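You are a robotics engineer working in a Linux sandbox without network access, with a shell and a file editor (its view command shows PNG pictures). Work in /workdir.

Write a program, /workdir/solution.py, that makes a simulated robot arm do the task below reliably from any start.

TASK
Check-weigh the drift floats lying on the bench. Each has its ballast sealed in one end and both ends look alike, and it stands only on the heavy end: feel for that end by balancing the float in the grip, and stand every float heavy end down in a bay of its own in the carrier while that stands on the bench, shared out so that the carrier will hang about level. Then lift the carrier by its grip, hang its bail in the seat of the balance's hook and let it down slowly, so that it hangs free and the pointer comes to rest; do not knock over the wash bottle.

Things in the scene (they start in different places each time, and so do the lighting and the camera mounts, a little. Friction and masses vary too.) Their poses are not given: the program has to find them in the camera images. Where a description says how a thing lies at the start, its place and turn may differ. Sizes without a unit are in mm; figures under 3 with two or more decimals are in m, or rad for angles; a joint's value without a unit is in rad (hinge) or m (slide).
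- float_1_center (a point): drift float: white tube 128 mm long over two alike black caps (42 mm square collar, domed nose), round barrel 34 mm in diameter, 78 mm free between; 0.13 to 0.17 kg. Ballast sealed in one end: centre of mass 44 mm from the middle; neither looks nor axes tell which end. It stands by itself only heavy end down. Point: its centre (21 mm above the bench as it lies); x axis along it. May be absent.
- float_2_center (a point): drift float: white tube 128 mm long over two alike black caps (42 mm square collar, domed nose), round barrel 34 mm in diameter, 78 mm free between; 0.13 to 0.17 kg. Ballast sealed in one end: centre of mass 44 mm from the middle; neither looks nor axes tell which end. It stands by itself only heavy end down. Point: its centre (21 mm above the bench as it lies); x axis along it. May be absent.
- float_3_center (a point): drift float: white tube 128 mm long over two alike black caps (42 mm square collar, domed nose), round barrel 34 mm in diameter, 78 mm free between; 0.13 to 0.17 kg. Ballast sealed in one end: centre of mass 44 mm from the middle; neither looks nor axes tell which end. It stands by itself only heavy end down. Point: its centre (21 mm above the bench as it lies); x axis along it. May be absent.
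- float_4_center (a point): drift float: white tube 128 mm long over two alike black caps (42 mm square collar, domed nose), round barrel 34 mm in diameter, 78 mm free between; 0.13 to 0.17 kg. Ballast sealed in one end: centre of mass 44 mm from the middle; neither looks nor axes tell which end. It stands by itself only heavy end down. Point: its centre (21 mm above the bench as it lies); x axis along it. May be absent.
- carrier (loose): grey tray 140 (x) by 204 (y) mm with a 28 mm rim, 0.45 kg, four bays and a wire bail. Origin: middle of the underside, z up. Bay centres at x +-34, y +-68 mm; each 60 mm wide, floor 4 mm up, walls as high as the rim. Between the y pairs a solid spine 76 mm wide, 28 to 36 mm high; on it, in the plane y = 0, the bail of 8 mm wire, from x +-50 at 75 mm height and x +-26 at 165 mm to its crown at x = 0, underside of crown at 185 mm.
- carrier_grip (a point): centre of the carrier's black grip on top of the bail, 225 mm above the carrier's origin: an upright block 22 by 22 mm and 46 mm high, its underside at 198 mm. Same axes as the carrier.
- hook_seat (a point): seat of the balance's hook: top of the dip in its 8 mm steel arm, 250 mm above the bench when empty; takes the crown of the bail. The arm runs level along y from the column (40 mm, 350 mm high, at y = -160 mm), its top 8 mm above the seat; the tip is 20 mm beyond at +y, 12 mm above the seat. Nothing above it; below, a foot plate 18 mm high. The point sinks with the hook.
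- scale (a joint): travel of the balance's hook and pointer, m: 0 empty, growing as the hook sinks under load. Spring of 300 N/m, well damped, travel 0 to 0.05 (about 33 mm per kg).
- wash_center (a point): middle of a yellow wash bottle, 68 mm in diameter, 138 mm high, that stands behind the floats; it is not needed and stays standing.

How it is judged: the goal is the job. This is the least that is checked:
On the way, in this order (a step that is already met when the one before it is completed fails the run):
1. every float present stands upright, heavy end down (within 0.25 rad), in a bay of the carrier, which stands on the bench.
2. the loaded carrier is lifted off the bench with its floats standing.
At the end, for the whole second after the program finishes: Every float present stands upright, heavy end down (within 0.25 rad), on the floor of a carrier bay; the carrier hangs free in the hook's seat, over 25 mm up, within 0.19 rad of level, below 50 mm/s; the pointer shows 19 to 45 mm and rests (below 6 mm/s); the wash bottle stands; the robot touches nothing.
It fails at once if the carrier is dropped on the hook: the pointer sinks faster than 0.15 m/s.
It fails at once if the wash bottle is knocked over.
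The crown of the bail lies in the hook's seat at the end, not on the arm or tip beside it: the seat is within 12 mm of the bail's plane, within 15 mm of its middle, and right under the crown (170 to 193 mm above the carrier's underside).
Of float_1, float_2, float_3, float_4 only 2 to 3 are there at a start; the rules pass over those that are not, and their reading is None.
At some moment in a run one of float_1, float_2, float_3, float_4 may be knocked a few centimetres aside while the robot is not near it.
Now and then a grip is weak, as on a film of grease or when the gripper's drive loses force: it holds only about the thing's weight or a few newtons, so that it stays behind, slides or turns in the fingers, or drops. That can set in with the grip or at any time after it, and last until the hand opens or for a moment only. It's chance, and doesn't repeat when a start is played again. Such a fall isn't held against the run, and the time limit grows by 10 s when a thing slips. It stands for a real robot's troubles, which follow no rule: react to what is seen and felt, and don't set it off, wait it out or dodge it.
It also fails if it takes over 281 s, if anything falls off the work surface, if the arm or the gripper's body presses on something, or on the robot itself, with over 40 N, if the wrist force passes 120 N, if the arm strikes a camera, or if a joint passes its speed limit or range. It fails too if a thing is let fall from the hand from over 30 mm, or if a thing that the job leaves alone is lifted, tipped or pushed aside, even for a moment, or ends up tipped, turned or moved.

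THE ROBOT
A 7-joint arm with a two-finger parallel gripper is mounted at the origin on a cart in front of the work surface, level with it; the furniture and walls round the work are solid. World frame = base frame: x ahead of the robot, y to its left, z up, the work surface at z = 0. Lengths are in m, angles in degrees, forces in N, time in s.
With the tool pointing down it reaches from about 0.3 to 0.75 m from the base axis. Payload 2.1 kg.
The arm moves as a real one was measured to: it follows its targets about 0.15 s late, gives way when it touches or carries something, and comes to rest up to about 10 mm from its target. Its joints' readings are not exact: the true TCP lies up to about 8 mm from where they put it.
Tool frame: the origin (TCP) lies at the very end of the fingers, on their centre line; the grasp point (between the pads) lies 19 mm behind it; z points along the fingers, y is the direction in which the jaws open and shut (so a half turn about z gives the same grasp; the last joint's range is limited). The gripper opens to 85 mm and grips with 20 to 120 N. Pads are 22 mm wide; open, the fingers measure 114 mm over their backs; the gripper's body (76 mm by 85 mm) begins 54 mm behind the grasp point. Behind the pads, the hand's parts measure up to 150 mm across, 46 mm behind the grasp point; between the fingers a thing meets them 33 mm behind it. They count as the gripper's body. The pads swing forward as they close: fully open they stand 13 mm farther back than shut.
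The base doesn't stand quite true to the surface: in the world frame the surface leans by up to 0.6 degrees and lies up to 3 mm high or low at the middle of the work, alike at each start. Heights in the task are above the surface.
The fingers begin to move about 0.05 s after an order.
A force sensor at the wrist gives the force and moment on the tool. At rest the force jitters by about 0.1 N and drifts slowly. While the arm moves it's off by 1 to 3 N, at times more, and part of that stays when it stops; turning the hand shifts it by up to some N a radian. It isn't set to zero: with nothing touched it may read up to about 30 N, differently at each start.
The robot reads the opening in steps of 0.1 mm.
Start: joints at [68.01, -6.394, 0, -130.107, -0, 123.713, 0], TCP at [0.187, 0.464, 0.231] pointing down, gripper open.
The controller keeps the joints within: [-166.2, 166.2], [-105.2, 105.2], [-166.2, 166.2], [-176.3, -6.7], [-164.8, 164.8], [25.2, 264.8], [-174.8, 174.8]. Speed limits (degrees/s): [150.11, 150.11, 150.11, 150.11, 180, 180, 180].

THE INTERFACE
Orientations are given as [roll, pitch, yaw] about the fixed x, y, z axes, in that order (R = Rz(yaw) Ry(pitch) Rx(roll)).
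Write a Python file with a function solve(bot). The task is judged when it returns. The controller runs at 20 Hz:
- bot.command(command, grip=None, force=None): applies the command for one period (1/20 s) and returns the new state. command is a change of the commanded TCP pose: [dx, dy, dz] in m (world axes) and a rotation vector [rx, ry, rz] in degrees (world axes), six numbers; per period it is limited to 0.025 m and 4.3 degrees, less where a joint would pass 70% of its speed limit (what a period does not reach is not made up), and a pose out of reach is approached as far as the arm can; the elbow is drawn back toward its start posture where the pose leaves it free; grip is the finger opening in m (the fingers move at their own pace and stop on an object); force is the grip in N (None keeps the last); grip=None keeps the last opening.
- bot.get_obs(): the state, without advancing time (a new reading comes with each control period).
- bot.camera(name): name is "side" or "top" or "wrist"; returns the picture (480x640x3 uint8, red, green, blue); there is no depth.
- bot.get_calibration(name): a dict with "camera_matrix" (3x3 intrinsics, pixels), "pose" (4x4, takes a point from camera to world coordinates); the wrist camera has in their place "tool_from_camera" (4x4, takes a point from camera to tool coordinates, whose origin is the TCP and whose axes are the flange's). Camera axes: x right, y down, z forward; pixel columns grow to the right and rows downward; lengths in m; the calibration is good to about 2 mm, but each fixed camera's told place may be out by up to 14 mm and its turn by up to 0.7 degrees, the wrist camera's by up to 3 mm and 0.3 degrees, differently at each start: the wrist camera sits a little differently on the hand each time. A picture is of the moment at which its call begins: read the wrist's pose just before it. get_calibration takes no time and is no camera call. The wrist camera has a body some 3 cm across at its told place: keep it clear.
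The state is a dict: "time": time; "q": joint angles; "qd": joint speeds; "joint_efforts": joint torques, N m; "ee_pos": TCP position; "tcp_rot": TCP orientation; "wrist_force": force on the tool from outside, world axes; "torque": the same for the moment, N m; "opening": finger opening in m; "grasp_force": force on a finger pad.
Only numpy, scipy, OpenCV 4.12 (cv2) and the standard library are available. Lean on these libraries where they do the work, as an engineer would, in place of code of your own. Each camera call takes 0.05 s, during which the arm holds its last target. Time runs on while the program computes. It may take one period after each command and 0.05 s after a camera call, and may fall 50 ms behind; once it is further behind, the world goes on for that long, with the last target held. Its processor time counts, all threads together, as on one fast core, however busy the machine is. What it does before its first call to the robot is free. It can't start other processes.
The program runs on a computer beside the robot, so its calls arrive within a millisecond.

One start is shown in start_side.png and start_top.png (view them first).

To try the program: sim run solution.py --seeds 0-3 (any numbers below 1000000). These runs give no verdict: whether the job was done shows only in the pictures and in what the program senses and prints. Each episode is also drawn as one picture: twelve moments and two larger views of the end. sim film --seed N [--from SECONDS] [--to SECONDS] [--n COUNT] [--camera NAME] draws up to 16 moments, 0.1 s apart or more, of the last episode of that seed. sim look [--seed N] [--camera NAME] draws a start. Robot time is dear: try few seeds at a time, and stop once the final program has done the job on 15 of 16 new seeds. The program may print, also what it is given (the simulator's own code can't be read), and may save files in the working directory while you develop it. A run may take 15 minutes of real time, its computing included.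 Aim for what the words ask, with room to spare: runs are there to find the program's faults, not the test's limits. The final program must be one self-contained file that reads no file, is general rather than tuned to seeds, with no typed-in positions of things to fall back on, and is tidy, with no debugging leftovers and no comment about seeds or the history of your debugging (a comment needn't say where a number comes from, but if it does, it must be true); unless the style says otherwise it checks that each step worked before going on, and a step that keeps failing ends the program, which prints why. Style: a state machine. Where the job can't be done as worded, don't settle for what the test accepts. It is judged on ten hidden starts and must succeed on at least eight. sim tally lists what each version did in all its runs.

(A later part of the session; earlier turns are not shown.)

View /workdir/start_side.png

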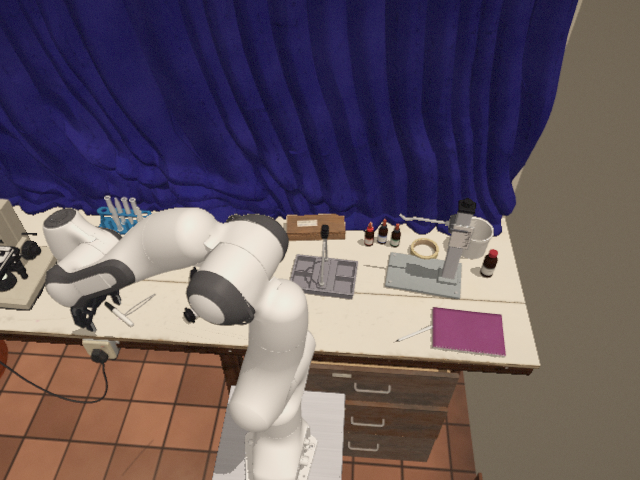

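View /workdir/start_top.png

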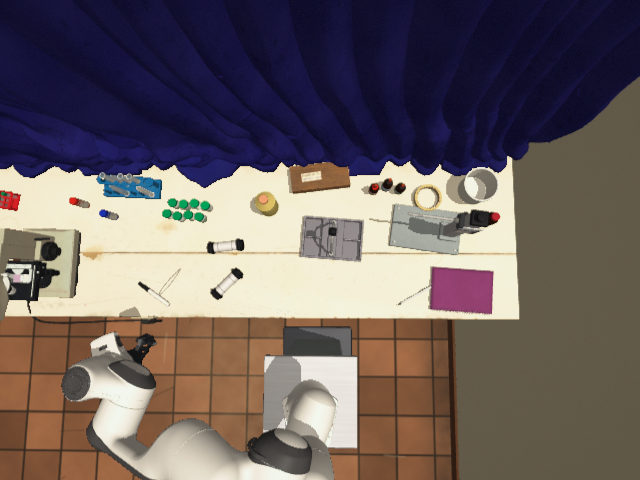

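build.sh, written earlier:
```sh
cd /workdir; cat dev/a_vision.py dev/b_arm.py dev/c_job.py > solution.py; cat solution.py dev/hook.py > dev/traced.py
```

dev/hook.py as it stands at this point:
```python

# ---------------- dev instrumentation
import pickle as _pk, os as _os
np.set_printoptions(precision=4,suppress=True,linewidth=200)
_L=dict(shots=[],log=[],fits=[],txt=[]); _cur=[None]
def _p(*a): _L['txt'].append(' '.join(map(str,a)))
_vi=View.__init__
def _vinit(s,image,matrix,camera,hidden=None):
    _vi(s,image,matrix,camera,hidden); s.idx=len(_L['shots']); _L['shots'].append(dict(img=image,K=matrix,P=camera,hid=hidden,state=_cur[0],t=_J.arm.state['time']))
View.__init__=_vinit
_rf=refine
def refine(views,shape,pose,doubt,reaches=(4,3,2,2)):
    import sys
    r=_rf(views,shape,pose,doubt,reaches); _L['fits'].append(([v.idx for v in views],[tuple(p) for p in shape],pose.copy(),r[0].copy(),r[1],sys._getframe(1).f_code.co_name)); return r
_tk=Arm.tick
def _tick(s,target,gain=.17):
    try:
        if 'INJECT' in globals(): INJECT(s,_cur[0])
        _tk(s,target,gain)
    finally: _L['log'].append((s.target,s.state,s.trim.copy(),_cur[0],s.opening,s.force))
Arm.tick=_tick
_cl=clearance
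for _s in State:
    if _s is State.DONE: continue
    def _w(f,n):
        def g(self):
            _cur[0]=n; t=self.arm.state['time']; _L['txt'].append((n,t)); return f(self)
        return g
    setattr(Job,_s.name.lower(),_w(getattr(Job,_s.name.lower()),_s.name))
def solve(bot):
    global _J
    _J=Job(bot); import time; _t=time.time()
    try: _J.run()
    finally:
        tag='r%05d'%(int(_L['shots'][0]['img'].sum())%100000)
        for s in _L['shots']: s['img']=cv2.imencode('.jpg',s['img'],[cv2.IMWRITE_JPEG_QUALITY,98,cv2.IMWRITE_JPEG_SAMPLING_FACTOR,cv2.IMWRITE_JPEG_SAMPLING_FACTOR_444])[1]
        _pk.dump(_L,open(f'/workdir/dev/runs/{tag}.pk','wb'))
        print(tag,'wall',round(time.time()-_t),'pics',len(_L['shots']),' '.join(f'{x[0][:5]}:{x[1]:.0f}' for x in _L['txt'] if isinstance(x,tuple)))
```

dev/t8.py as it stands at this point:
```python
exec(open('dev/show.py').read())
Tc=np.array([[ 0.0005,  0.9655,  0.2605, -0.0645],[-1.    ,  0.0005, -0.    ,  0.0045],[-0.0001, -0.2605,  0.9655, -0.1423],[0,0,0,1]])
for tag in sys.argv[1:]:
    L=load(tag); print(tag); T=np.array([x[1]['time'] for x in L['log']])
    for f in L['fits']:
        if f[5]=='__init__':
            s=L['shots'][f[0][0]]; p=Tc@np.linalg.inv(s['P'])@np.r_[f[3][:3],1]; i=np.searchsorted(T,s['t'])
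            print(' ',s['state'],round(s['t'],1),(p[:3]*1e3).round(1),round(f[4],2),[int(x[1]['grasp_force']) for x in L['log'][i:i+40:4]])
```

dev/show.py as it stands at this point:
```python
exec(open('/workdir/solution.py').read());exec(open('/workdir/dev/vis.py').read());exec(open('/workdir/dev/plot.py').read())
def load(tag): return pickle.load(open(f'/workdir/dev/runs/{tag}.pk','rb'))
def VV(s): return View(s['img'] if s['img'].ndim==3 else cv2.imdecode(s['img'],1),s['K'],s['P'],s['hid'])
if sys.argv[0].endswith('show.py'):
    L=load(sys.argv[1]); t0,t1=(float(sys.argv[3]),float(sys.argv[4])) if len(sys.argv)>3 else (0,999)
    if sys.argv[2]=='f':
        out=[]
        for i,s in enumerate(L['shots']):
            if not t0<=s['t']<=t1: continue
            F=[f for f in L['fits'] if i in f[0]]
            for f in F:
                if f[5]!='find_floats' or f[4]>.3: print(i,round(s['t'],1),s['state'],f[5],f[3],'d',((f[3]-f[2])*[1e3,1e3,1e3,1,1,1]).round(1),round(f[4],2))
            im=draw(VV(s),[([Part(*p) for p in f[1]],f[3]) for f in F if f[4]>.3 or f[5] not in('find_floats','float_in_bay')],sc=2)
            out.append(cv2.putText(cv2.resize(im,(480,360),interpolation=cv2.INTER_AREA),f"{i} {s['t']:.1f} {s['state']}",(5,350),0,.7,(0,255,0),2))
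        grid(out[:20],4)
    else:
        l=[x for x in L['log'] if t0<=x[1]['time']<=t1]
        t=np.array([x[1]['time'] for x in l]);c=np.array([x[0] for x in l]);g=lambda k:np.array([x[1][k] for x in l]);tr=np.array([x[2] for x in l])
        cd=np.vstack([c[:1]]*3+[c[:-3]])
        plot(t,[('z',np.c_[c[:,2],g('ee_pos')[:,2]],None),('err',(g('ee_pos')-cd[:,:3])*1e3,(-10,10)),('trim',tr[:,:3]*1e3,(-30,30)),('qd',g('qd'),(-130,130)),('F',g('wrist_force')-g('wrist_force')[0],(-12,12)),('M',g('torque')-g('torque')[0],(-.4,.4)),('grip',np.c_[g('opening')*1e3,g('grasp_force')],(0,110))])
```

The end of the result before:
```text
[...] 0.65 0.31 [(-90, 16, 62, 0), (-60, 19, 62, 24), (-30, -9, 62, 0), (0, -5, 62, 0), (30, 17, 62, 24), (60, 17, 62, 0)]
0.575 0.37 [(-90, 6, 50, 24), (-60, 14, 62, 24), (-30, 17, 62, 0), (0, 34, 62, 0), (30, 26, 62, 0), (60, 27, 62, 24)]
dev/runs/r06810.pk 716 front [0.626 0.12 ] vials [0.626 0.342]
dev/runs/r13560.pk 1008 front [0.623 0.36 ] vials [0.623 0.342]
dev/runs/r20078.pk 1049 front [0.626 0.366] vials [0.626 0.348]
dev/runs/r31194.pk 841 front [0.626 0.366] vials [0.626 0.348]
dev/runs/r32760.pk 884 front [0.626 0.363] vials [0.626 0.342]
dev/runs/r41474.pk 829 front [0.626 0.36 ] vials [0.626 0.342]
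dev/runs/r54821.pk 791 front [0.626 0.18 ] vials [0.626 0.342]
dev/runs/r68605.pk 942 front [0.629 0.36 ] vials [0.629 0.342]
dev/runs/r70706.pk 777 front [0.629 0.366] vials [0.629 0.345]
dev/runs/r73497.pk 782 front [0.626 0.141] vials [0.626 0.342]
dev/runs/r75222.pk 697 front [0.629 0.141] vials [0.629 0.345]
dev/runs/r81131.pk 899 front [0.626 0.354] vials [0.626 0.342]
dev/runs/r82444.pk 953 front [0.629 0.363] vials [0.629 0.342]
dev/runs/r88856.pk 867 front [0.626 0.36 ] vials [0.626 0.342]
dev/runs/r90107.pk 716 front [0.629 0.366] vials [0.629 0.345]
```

```bash
cd /workdir && python3 - <<'E'
s=open('dev/hook.py').read()
s=s.replace("def solve(bot):","""_pg=Job.pick_grasp
def _pg2(s,p,o):
    r=_pg(s,p,o)
    if _cur[0]=='PICK': print('  grasp',p[:4],round(r[0]*1e3),r[2],round(1e3*np.linalg.norm(r[3])))
    return r
Job.pick_grasp=_pg2
_rq=require
def require(c,why):
    if why.startswith('neither'):
        import sys; f=sys._getframe(1).f_locals; print('  feel',round(f['moment'],3),round(f['load'][2],2),round(1e3*f['self'].held.anchor[0]))
    _rq(c,why)
def solve(bot):""")
open('dev/hook.py','w').write(s)
E
sh dev/build.sh; sim run dev/traced.py --seeds 102,202,213,220
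```

```text
seed 102: ran (198.12 s, 4.97 s of it while the program computed)
  peaks (forces smoothed over 0.04 s; joint_speed as a share of its limit): {'wrist_N': 9.14, 'joint_speed': 0.53}
  printed:
      grasp [  0.6247   0.0892   0.0231 -30.3871] 23 0.062 0
      feel 0.056 -1.54 -3
      grasp [0.495  0.1368 0.0212 7.8143] 91 0.062 0
      feel 0.044 -1.6 -3
      grasp [  0.5847   0.342    0.021  -65.3345] 8 0.05 24
    110.8 s: FEEL failed: the float's weight is not felt in the hand
    111.8 s: while putting it down, nothing was felt underneath
      grasp [  0.5777   0.3392   0.0212 -65.9105] 13 0.05 24
      feel 0.068 -1.59 25
    Done: 3 floats leaning at most 8.4 deg, carrier 4.4 deg off level, crown 1 mm across and -1 mm along from the seat, hook sunk by 30 mm under 8.8 N.
    r13560 wall 430 pics 56 LOCAT:0 INSPE:0 SURVE:4 PICK:8 FEEL:15 LAY_O:17 ERECT:22 TAKE:34 STOW:38 SURVE:56 PICK:58 FEEL:64 LAY_O:66 ERECT:71 TAKE:83 STOW:86 SURVE:99 PICK:102 FEEL:109 RECOV:111 SURVE:114 PICK:117 FEEL:124 LAY_O:126 ERECT:133 TAKE:145 STOW:148 SURVE:162 INSPE:164 SIGHT:167 LIFT:170 THREA:178 LET_D:183 VERIF:192
seed 202: ran (177.52 s, 3.17 s of it while the program computed)
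  peaks (forces smoothed over 0.04 s; joint_speed as a share of its limit): {'wrist_N': 9.67, 'joint_speed': 0.53}
  printed:
      grasp [ 0.4182  0.1292  0.0238 83.8422] 61 0.062 0
      feel -0.067 -1.46 2
      grasp [  0.524    0.1851   0.023  -55.4119] 47 0.062 0
      feel 0.069 -1.64 -2
      grasp [  0.6142   0.272    0.0246 -19.5999] 31 0.062 0
      feel -0.065 -1.8 -2
    Done: 3 floats leaning at most 10.5 deg, carrier 5.4 deg off level, crown 1 mm across and -0 mm along from the seat, hook sunk by 29 mm under 9.3 N.
    r34911 wall 359 pics 53 LOCAT:0 INSPE:0 SURVE:4 PICK:8 FEEL:15 LAY_O:16 ERECT:20 TAKE:32 STOW:35 SURVE:49 PICK:51 FEEL:58 LAY_O:60 ERECT:64 TAKE:76 STOW:79 SURVE:93 PICK:96 FEEL:102 LAY_O:104 ERECT:110 TAKE:123 STOW:126 SURVE:141 INSPE:143 SIGHT:146 LIFT:149 THREA:157 LET_D:162 VERIF:171
seed 213: ran (201.4 s, 3.55 s of it while the program computed)
  peaks (forces smoothed over 0.04 s; joint_speed as a share of its limit): {'wrist_N': 9.7, 'joint_speed': 0.54}
  printed:
      grasp [  0.5902   0.1137   0.0255 -19.2027] 42 0.062 0
      feel -0.067 -1.49 -2
      grasp [  0.6035   0.3045   0.0223 -19.2781] 11 0.05 0
      feel -0.058 -1.6 -3
      grasp [  0.4448   0.3644   0.0203 -65.7541] 252 0.062 0
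      feel 0.065 -1.62 2
    117.4 s: ERECT failed: the float is not where it should be
      grasp [  0.3899   0.2671   0.0209 -62.566 ] 239 0.062 0
      feel -0.072 -1.88 2
    Done: 3 floats leaning at most 8.6 deg, carrier 3.4 deg off level, crown 1 mm across and -0 mm along from the seat, hook sunk by 30 mm under 9.2 N.
    r80219 wall 424 pics 60 LOCAT:0 INSPE:0 SURVE:4 PICK:7 FEEL:13 LAY_O:15 ERECT:21 TAKE:33 STOW:36 SURVE:49 PICK:53 FEEL:60 LAY_O:62 ERECT:68 TAKE:80 STOW:84 SURVE:99 PICK:101 FEEL:108 LAY_O:110 ERECT:115 RECOV:117 SURVE:120 PICK:122 FEEL:129 LAY_O:130 ERECT:134 TAKE:146 STOW:150 SURVE:165 INSPE:167 SIGHT:169 LIFT:172 THREA:181 LET_D:186 VERIF:195
seed 220: ran (194.17 s, 4.47 s of it while the program computed)
  peaks (forces smoothed over 0.04 s; joint_speed as a share of its limit): {'wrist_N': 9.46, 'joint_speed': 0.49}
  printed:
      grasp [  0.5605   0.0872   0.023  -21.2197] 56 0.062 0
      feel 0.056 -1.63 -3
      grasp [  0.6805   0.2547   0.024  -21.6383] 19 0.062 0
      feel 0.063 -1.34 -3
      grasp [  0.4117   0.3435   0.0181 -55.4611] 231 0.062 0
      feel 0.068 -1.61 2
    160.1 s: LIFT failed: the carrier's weight is not felt in the hand
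    Done: 3 floats leaning at most 7.6 deg, carrier 3.7 deg off level, crown 1 mm across and -1 mm along from the seat, hook sunk by 36 mm under 8.9 N.
    r99922 wall 402 pics 58 LOCAT:0 INSPE:0 SURVE:4 PICK:8 FEEL:14 LAY_O:16 ERECT:21 TAKE:33 STOW:36 SURVE:52 PICK:54 FEEL:61 LAY_O:63 ERECT:68 TAKE:80 STOW:84 SURVE:98 PICK:100 FEEL:107 LAY_O:109 ERECT:115 TAKE:127 STOW:130 SURVE:144 INSPE:147 SIGHT:149 LIFT:152 RECOV:160 INSPE:162 SIGHT:163 LIFT:166 THREA:174 LET_D:179 VERIF:188
seed 102 drawn, picture: /workdir/pics/film_67_102.png
seed 202 drawn, picture: /workdir/pics/film_67_202.png
seed 213 drawn, picture: /workdir/pics/film_67_213.png
seed 220 drawn, picture: /workdir/pics/film_67_220.png
4 run
```

```bash
cd /workdir && python3 - <<'E'
exec(open('dev/show.py').read().split("if sys.argv")[0])
np.set_printoptions(precision=4,suppress=True,linewidth=200)
def dump(tag,a,b,st=3):
    L=load(tag); l=[x for x in L['log'] if a<x[1]['time']<b]; print(tag)
    for x in l[::st]: print(round(x[1]['time'],2),x[3],np.array(x[1]['ee_pos']),round(x[1]['opening'],4),round(x[1]['grasp_force'],1),(np.array(x[1]['wrist_force'])-l[0][1]['wrist_force']).round(1),(np.array(x[1]['torque'])-l[0][1]['torque']).round(2))
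    return L
A=dump('r13560',107.5,113); B=dump('r99922',155.5,161.5); C=dump('r80219',112.5,117.5,4)
ims=[]
for L,a,b in ((A,104,125),(C,108,123),(B,152,170)):
    s=[s for s in L['shots'] if a<s['t']<b][:5]
    r=[cv2.putText(cv2.resize(VV(x).image,(384,288)),f"{x['t']:.1f} {x['state']}",(5,280),0,.6,(0,255,0),2) for x in s]
    ims.append(np.hstack(r+[r[0]*0]*(5-len(r))))
cv2.imwrite('dev/m.png',np.vstack(ims)[...,::-1])
E
```

View /workdir/dev/m.png

```text
r13560
107.51 PICK [0.59   0.3281 0.0248] 0.05 0.0 [0. 0. 0.] [0. 0. 0.]
107.66 PICK [0.5898 0.3279 0.0182] 0.05 0.0 [ 0.   0.3 -0.3] [0.01 0.   0.01]
107.81 PICK [0.5895 0.3279 0.0123] 0.05 0.0 [-0.1  0.2 -0.3] [-0.    0.02 -0.  ]
107.96 PICK [0.5904 0.3283 0.0107] 0.05 0.0 [-0.3  0.  -0.4] [0.   0.01 0.  ]
108.11 PICK [0.5917 0.3291 0.0117] 0.05 0.0 [-0.2  0.3  0.1] [0.01 0.   0.01]
108.26 PICK [0.5919 0.3292 0.0117] 0.05 0.0 [-0.4  0.4 -0.1] [-0.    0.01  0.02]
108.41 PICK [0.5918 0.3292 0.0113] 0.05 0.0 [-0.4  0.3 -0.3] [-0.01  0.    0.02]
108.56 PICK [0.5919 0.3292 0.0113] 0.05 0.0 [-0.2  0.2 -0.2] [-0.01  0.01  0.01]
108.71 PICK [0.5919 0.3293 0.0113] 0.0411 0.0 [-0.3  0.3 -0.3] [-0.    0.01  0.02]
108.86 PICK [0.5922 0.3295 0.0116] 0.0327 35.9 [ 0.9  0.9 -1. ] [ 0.15 -0.22  0.02]
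109.01 PICK [0.5925 0.3296 0.0116] 0.0325 49.9 [-0.7  0.1  0.8] [-0.05  0.12  0.03]
109.21 FEEL [0.5924 0.3296 0.0113] 0.0338 3.1 [-0.1  0.4  0.1] [ 0.04 -0.05  0.  ]
109.36 FEEL [0.5924 0.3296 0.0113] 0.0338 2.9 [-0.4  0.5 -0.1] [0.02 0.03 0.  ]
109.51 FEEL [0.5932 0.3299 0.012 ] 0.0338 2.9 [-0.8 -0.  -1.1] [-0.06  0.1   0.01]
109.66 FEEL [0.5966 0.3317 0.0157] 0.0338 2.7 [-0.2  0.2 -0.9] [-0.04  0.08 -0.01]
109.81 FEEL [0.5981 0.3325 0.0226] 0.0338 2.1 [-0.7  0.5 -0.2] [ 0.01 -0.01 -0.01]
109.96 FEEL [0.5976 0.3318 0.0298] 0.031 2.9 [0.6 0.7 1.7] [ 0.11 -0.2   0.01]
110.11 FEEL [0.5975 0.3312 0.0346] 0.0251 3.0 [0.7 0.9 3.5] [ 0.12 -0.24  0.01]
110.26 FEEL [0.5974 0.3312 0.0355] 0.0235 3.1 [0.8 0.9 3.9] [ 0.15 -0.3   0.01]
110.41 FEEL [0.5975 0.3312 0.0356] 0.0235 3.1 [0.8 0.8 4.1] [ 0.14 -0.29  0.01]
110.56 FEEL [0.5975 0.3311 0.0355] 0.0235 3.2 [0.7 0.9 4.1] [ 0.14 -0.3   0.01]
110.71 FEEL [0.5975 0.3311 0.0356] 0.0235 3.2 [0.8 0.8 4.2] [ 0.14 -0.3   0.  ]
110.86 RECOVER [0.5975 0.3311 0.0356] 0.0235 3.3 [0.7 0.8 4.3] [ 0.15 -0.29 -0.  ]
111.01 RECOVER [0.5974 0.3311 0.0355] 0.0237 2.8 [0.9 1.  3.7] [ 0.19 -0.34  0.01]
111.16 RECOVER [0.596  0.3304 0.0341] 0.0259 2.8 [1.8 1.2 4.1] [ 0.21 -0.39  0.01]
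111.31 RECOVER [0.5898 0.3271 0.0279] 0.0322 2.7 [0.8 0.8 1.8] [ 0.12 -0.21  0.01]
111.46 RECOVER [0.5842 0.3243 0.0194] 0.0338 3.2 [-0.3 -0.3  0.3] [ 0.03 -0.1   0.01]
111.61 RECOVER [0.581  0.323  0.0122] 0.0338 2.9 [ 0.4  0.5 -0.1] [ 0.05 -0.1   0.01]
111.76 RECOVER [0.5808 0.3236 0.0086] 0.0339 2.9 [-0.5  0.   0.4] [-0.05  0.08  0.  ]
111.91 RECOVER [0.5823 0.3254 0.0058] 0.0426 0.0 [ 0.   0.3 -0.6] [ 0.01 -0.02  0.01]
112.06 RECOVER [0.5828 0.3258 0.0045] 0.0561 0.0 [-0.4  0.3 -0.3] [ 0.01 -0.03  0.01]
112.21 RECOVER [0.5832 0.3259 0.0047] 0.0697 0.0 [-0.4  0.2 -0.3] [ 0.01 -0.01  0.01]
112.36 RECOVER [0.5832 0.3259 0.0048] 0.07 0.0 [-0.4  0.3 -0.2] [ 0.02 -0.01  0.01]
112.51 RECOVER [0.5841 0.3264 0.0051] 0.07 0.0 [-0.4  0.5 -0.4] [ 0.01 -0.    0.01]
112.66 RECOVER [0.5875 0.3283 0.0078] 0.07 0.0 [-0.7  0.7 -0.9] [-0.02  0.01  0.01]
112.81 RECOVER [0.5955 0.3323 0.0167] 0.07 0.0 [ 0.  -0.1 -1.2] [-0.    0.01  0.01]
112.96 RECOVER [0.6021 0.335  0.0349] 0.07 0.0 [-0.1  0.1 -0.9] [-0.01  0.01  0.01]
r99922
155.51 LIFT [ 0.5846 -0.1404  0.2403] 0.0551 0.0 [0. 0. 0.] [0. 0. 0.]
155.66 LIFT [ 0.5858 -0.1408  0.2307] 0.0551 0.0 [-0.1 -0.1  0.2] [0.   0.01 0.  ]
155.81 LIFT [ 0.586  -0.1408  0.2217] 0.0551 0.0 [-0.4  0.2  0.5] [ 0.01  0.02 -0.01]
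155.96 LIFT [ 0.5858 -0.1406  0.2135] 0.0551 0.0 [-0.5  0.3  0.2] [ 0.01  0.03 -0.  ]
156.11 LIFT [ 0.5857 -0.1406  0.2074] 0.0551 0.0 [-0.4  0.3 -0. ] [ 0.01  0.03 -0.02]
156.26 LIFT [ 0.5859 -0.1408  0.2059] 0.0551 0.0 [-0.4  0.2  0.2] [ 0.    0.04 -0.02]
156.41 LIFT [ 0.5859 -0.1408  0.2059] 0.0551 0.0 [-0.4  0.3  0.1] [-0.    0.02 -0.  ]
156.56 LIFT [ 0.5859 -0.1408  0.2059] 0.0551 0.0 [-0.3  0.3  0.2] [ 0.01  0.02 -0.01]
156.71 LIFT [ 0.5859 -0.1409  0.2059] 0.0551 0.0 [-0.3  0.2  0.3] [ 0.01  0.03 -0.  ]
156.86 LIFT [ 0.5859 -0.141   0.2059] 0.0551 0.0 [-0.3  0.3  0.3] [ 0.02  0.02 -0.01]
157.01 LIFT [ 0.5859 -0.141   0.2059] 0.0485 0.0 [-0.3  0.3  0.2] [ 0.01  0.04 -0.  ]
157.16 LIFT [ 0.5859 -0.141   0.2059] 0.042 0.0 [-0.4  0.2  0.2] [0.02 0.02 0.  ]
157.31 LIFT [ 0.5859 -0.1411  0.2059] 0.0354 0.0 [-0.3  0.2  0.1] [ 0.01  0.02 -0.01]
157.46 LIFT [ 0.5859 -0.1411  0.2059] 0.0289 0.0 [-0.4  0.4  0.2] [ 0.02  0.03 -0.  ]
157.61 LIFT [ 0.5874 -0.1412  0.2063] 0.0223 0.8 [ 1.2 -0.2  0.5] [-0.12 -0.4  -0.01]
157.76 LIFT [ 0.5876 -0.1414  0.2066] 0.0209 98.9 [-3.1  0.7  3.8] [0.18 0.39 0.01]
157.96 LIFT [ 0.5875 -0.1414  0.2064] 0.0218 21.5 [-1.7  0.6  0.9] [0.12 0.03 0.02]
158.11 LIFT [ 0.5875 -0.1414  0.2064] 0.0218 20.3 [-1.6  0.8  1.4] [0.19 0.02 0.02]
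158.26 LIFT [ 0.5875 -0.1414  0.2064] 0.0218 20.3 [-1.6  0.9  1.3] [0.21 0.01 0.01]
158.41 LIFT [ 0.5876 -0.1414  0.2065] 0.0218 20.0 [-1.   0.9 -1.1] [ 0.22 -0.08  0.02]
158.56 LIFT [ 0.5882 -0.1419  0.2077] 0.0218 19.7 [-2.   0.5 -2.2] [0.12 0.29 0.04]
158.71 LIFT [ 0.5882 -0.1428  0.2131] 0.0218 17.8 [-1.8  0.3 -2.1] [0.03 0.2  0.08]
158.86 LIFT [ 0.5875 -0.1428  0.2222] 0.0217 16.1 [-1.2  0.6 -2.1] [0.   0.12 0.05]
159.01 LIFT [ 0.5872 -0.1419  0.2299] 0.0215 19.9 [-0.3  0.  -1.3] [-0.03 -0.16  0.03]
159.16 LIFT [ 0.5872 -0.141   0.2343] 0.0214 19.9 [ 0.5  0.3 -1.5] [-0.03 -0.26  0.02]
159.31 LIFT [ 0.5871 -0.1408  0.2367] 0.0214 19.9 [ 0.9  0.2 -1.5] [-0.01 -0.36  0.02]
159.46 LIFT [ 0.5871 -0.1408  0.2377] 0.0214 19.9 [ 1.3  0.1 -1.5] [-0.   -0.48  0.03]
159.61 LIFT [ 0.5869 -0.1409  0.2379] 0.0214 19.9 [ 1.3  0.2 -1.7] [-0.01 -0.5   0.01]
159.76 LIFT [ 0.5865 -0.1409  0.2382] 0.0214 19.9 [ 1.4  0.1 -1.8] [-0.   -0.53 -0.  ]
159.91 LIFT [ 0.5863 -0.1409  0.2387] 0.0213 19.9 [ 1.5  0.2 -1.8] [-0.01 -0.51  0.  ]
160.06 LIFT [ 0.5863 -0.141   0.2387] 0.0213 19.9 [ 1.5  0.1 -1.6] [ 0.01 -0.53 -0.  ]
160.21 RECOVER [ 0.5863 -0.1409  0.2387] 0.0213 20.0 [ 1.4  0.2 -1.5] [ 0.01 -0.53 -0.01]
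160.36 RECOVER [ 0.5862 -0.1409  0.2387] 0.0213 20.1 [ 1.7  0.1 -0.4] [-0.01 -0.62 -0.01]
160.51 RECOVER [ 0.5859 -0.1408  0.2382] 0.0213 20.7 [3.  0.  2.6] [-0.06 -0.94 -0.01]
160.66 RECOVER [ 0.5832 -0.1402  0.235 ] 0.0213 23.9 [2.5 0.2 2.6] [-0.07 -0.92 -0.02]
160.81 RECOVER [ 0.5818 -0.14    0.2333] 0.0213 25.9 [ 2.6 -0.   2.8] [-0.06 -0.95 -0.02]
160.96 RECOVER [ 0.5818 -0.14    0.2333] 0.0215 20.3 [ 2.8 -0.1  2.4] [-0.08 -0.99 -0.02]
161.11 RECOVER [ 0.5782 -0.1396  0.2292] 0.0327 0.0 [-0.9  0.2 -0.6] [-0.    0.03 -0.01]
161.26 RECOVER [ 0.577  -0.1395  0.2279] 0.0442 0.0 [-0.3  0.1  0.3] [ 0.02 -0.01 -0.01]
161.41 RECOVER [ 0.5771 -0.1394  0.2279] 0.052 0.0 [-0.3  0.2  0.1] [ 0.01 -0.01 -0.02]
r80219
112.53 LAY_OUT [0.382  0.283  0.0722] 0.0322 50.5 [0. 0. 0.] [0. 0. 0.]
112.73 LAY_OUT [0.3794 0.2803 0.0745] 0.0322 50.5 [ 1.1 -0.6  0.8] [-0.02  0.01  0.02]
112.93 LAY_OUT [0.3775 0.278  0.0751] 0.0322 50.5 [-0.3 -1.2 -0.1] [-0.03  0.03  0.02]
113.18 LAY_OUT [0.377  0.2774 0.0744] 0.0322 50.5 [ 0.3 -1.2  0.2] [-0.04  0.03  0.04]
113.38 LAY_OUT [0.3771 0.2776 0.0744] 0.0322 50.5 [ 0.7 -0.8 -0.1] [-0.04  0.03  0.04]
113.58 LAY_OUT [0.3753 0.2761 0.0712] 0.0322 50.5 [ 0.1 -1.1  0.5] [-0.04  0.05  0.04]
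113.78 LAY_OUT [0.3737 0.2749 0.0562] 0.0322 50.5 [ 0.9 -1.   0.3] [-0.03  0.02  0.04]
113.98 LAY_OUT [0.3739 0.2753 0.035 ] 0.0322 50.5 [-0.2 -1.4 -0.8] [-0.05  0.07  0.04]
114.18 LAY_OUT [0.3789 0.2776 0.0247] 0.0322 50.5 [ 0.1 -1.2 -0.5] [-0.05  0.05  0.06]
114.38 LAY_OUT [0.3825 0.28   0.0257] 0.0322 50.5 [ 0.5 -0.5  0.1] [-0.03  0.01  0.04]
114.58 LAY_OUT [0.3816 0.2802 0.0247] 0.0322 50.5 [ 0.4 -1.   0.2] [-0.03  0.04  0.03]
114.78 LAY_OUT [0.3789 0.2785 0.0203] 0.0322 50.7 [ 0.4 -1.4  2.4] [ 0.   -0.03  0.01]
114.98 LAY_OUT [0.379  0.2783 0.0194] 0.0322 51.0 [-0.4 -2.   5. ] [-0.06  0.31  0.1 ]
115.18 LAY_OUT [0.3789 0.2783 0.0194] 0.038 0.0 [ 0.4 -0.8  1.4] [0.02 0.05 0.03]
115.38 LAY_OUT [0.3784 0.2787 0.0193] 0.0673 0.0 [ 0.3 -0.9  1.4] [0.03 0.07 0.04]
115.58 ERECT [0.3784 0.2787 0.0192] 0.0757 0.0 [ 0.4 -1.1  1.5] [0.02 0.06 0.04]
115.78 ERECT [0.3785 0.2787 0.0192] 0.085 0.0 [ 0.3 -1.1  1.7] [0.03 0.06 0.04]
115.98 ERECT [0.3812 0.2787 0.022 ] 0.085 0.0 [-0.5 -0.2  1.1] [0.02 0.11 0.02]
116.18 ERECT [0.3887 0.2752 0.0322] 0.085 0.0 [ 1.  -0.5  2.2] [-0.11 -0.    0.03]
116.38 ERECT [0.3871 0.2633 0.0384] 0.085 0.0 [-0.3 -1.8  0.9] [-0.36 -0.05  0.03]
116.58 ERECT [0.3819 0.2625 0.0471] 0.085 0.0 [ 1.5 -1.3  1.5] [-0.45 -0.13  0.01]
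116.78 ERECT [0.3806 0.2631 0.0583] 0.085 0.0 [ 1.  -1.2  1.3] [-0.61 -0.19  0.02]
116.98 ERECT [0.3842 0.2656 0.058 ] 0.085 0.0 [ 0.6 -1.5  1.1] [-0.72 -0.24  0.01]
117.18 ERECT [0.3853 0.2724 0.0534] 0.085 0.0 [ 0.4 -1.   1.3] [-0.66 -0.24 -0.01]
117.38 ERECT [0.3865 0.2716 0.0527] 0.085 0.0 [ 0.  -1.1  1. ] [-0.69 -0.25  0.01]
```

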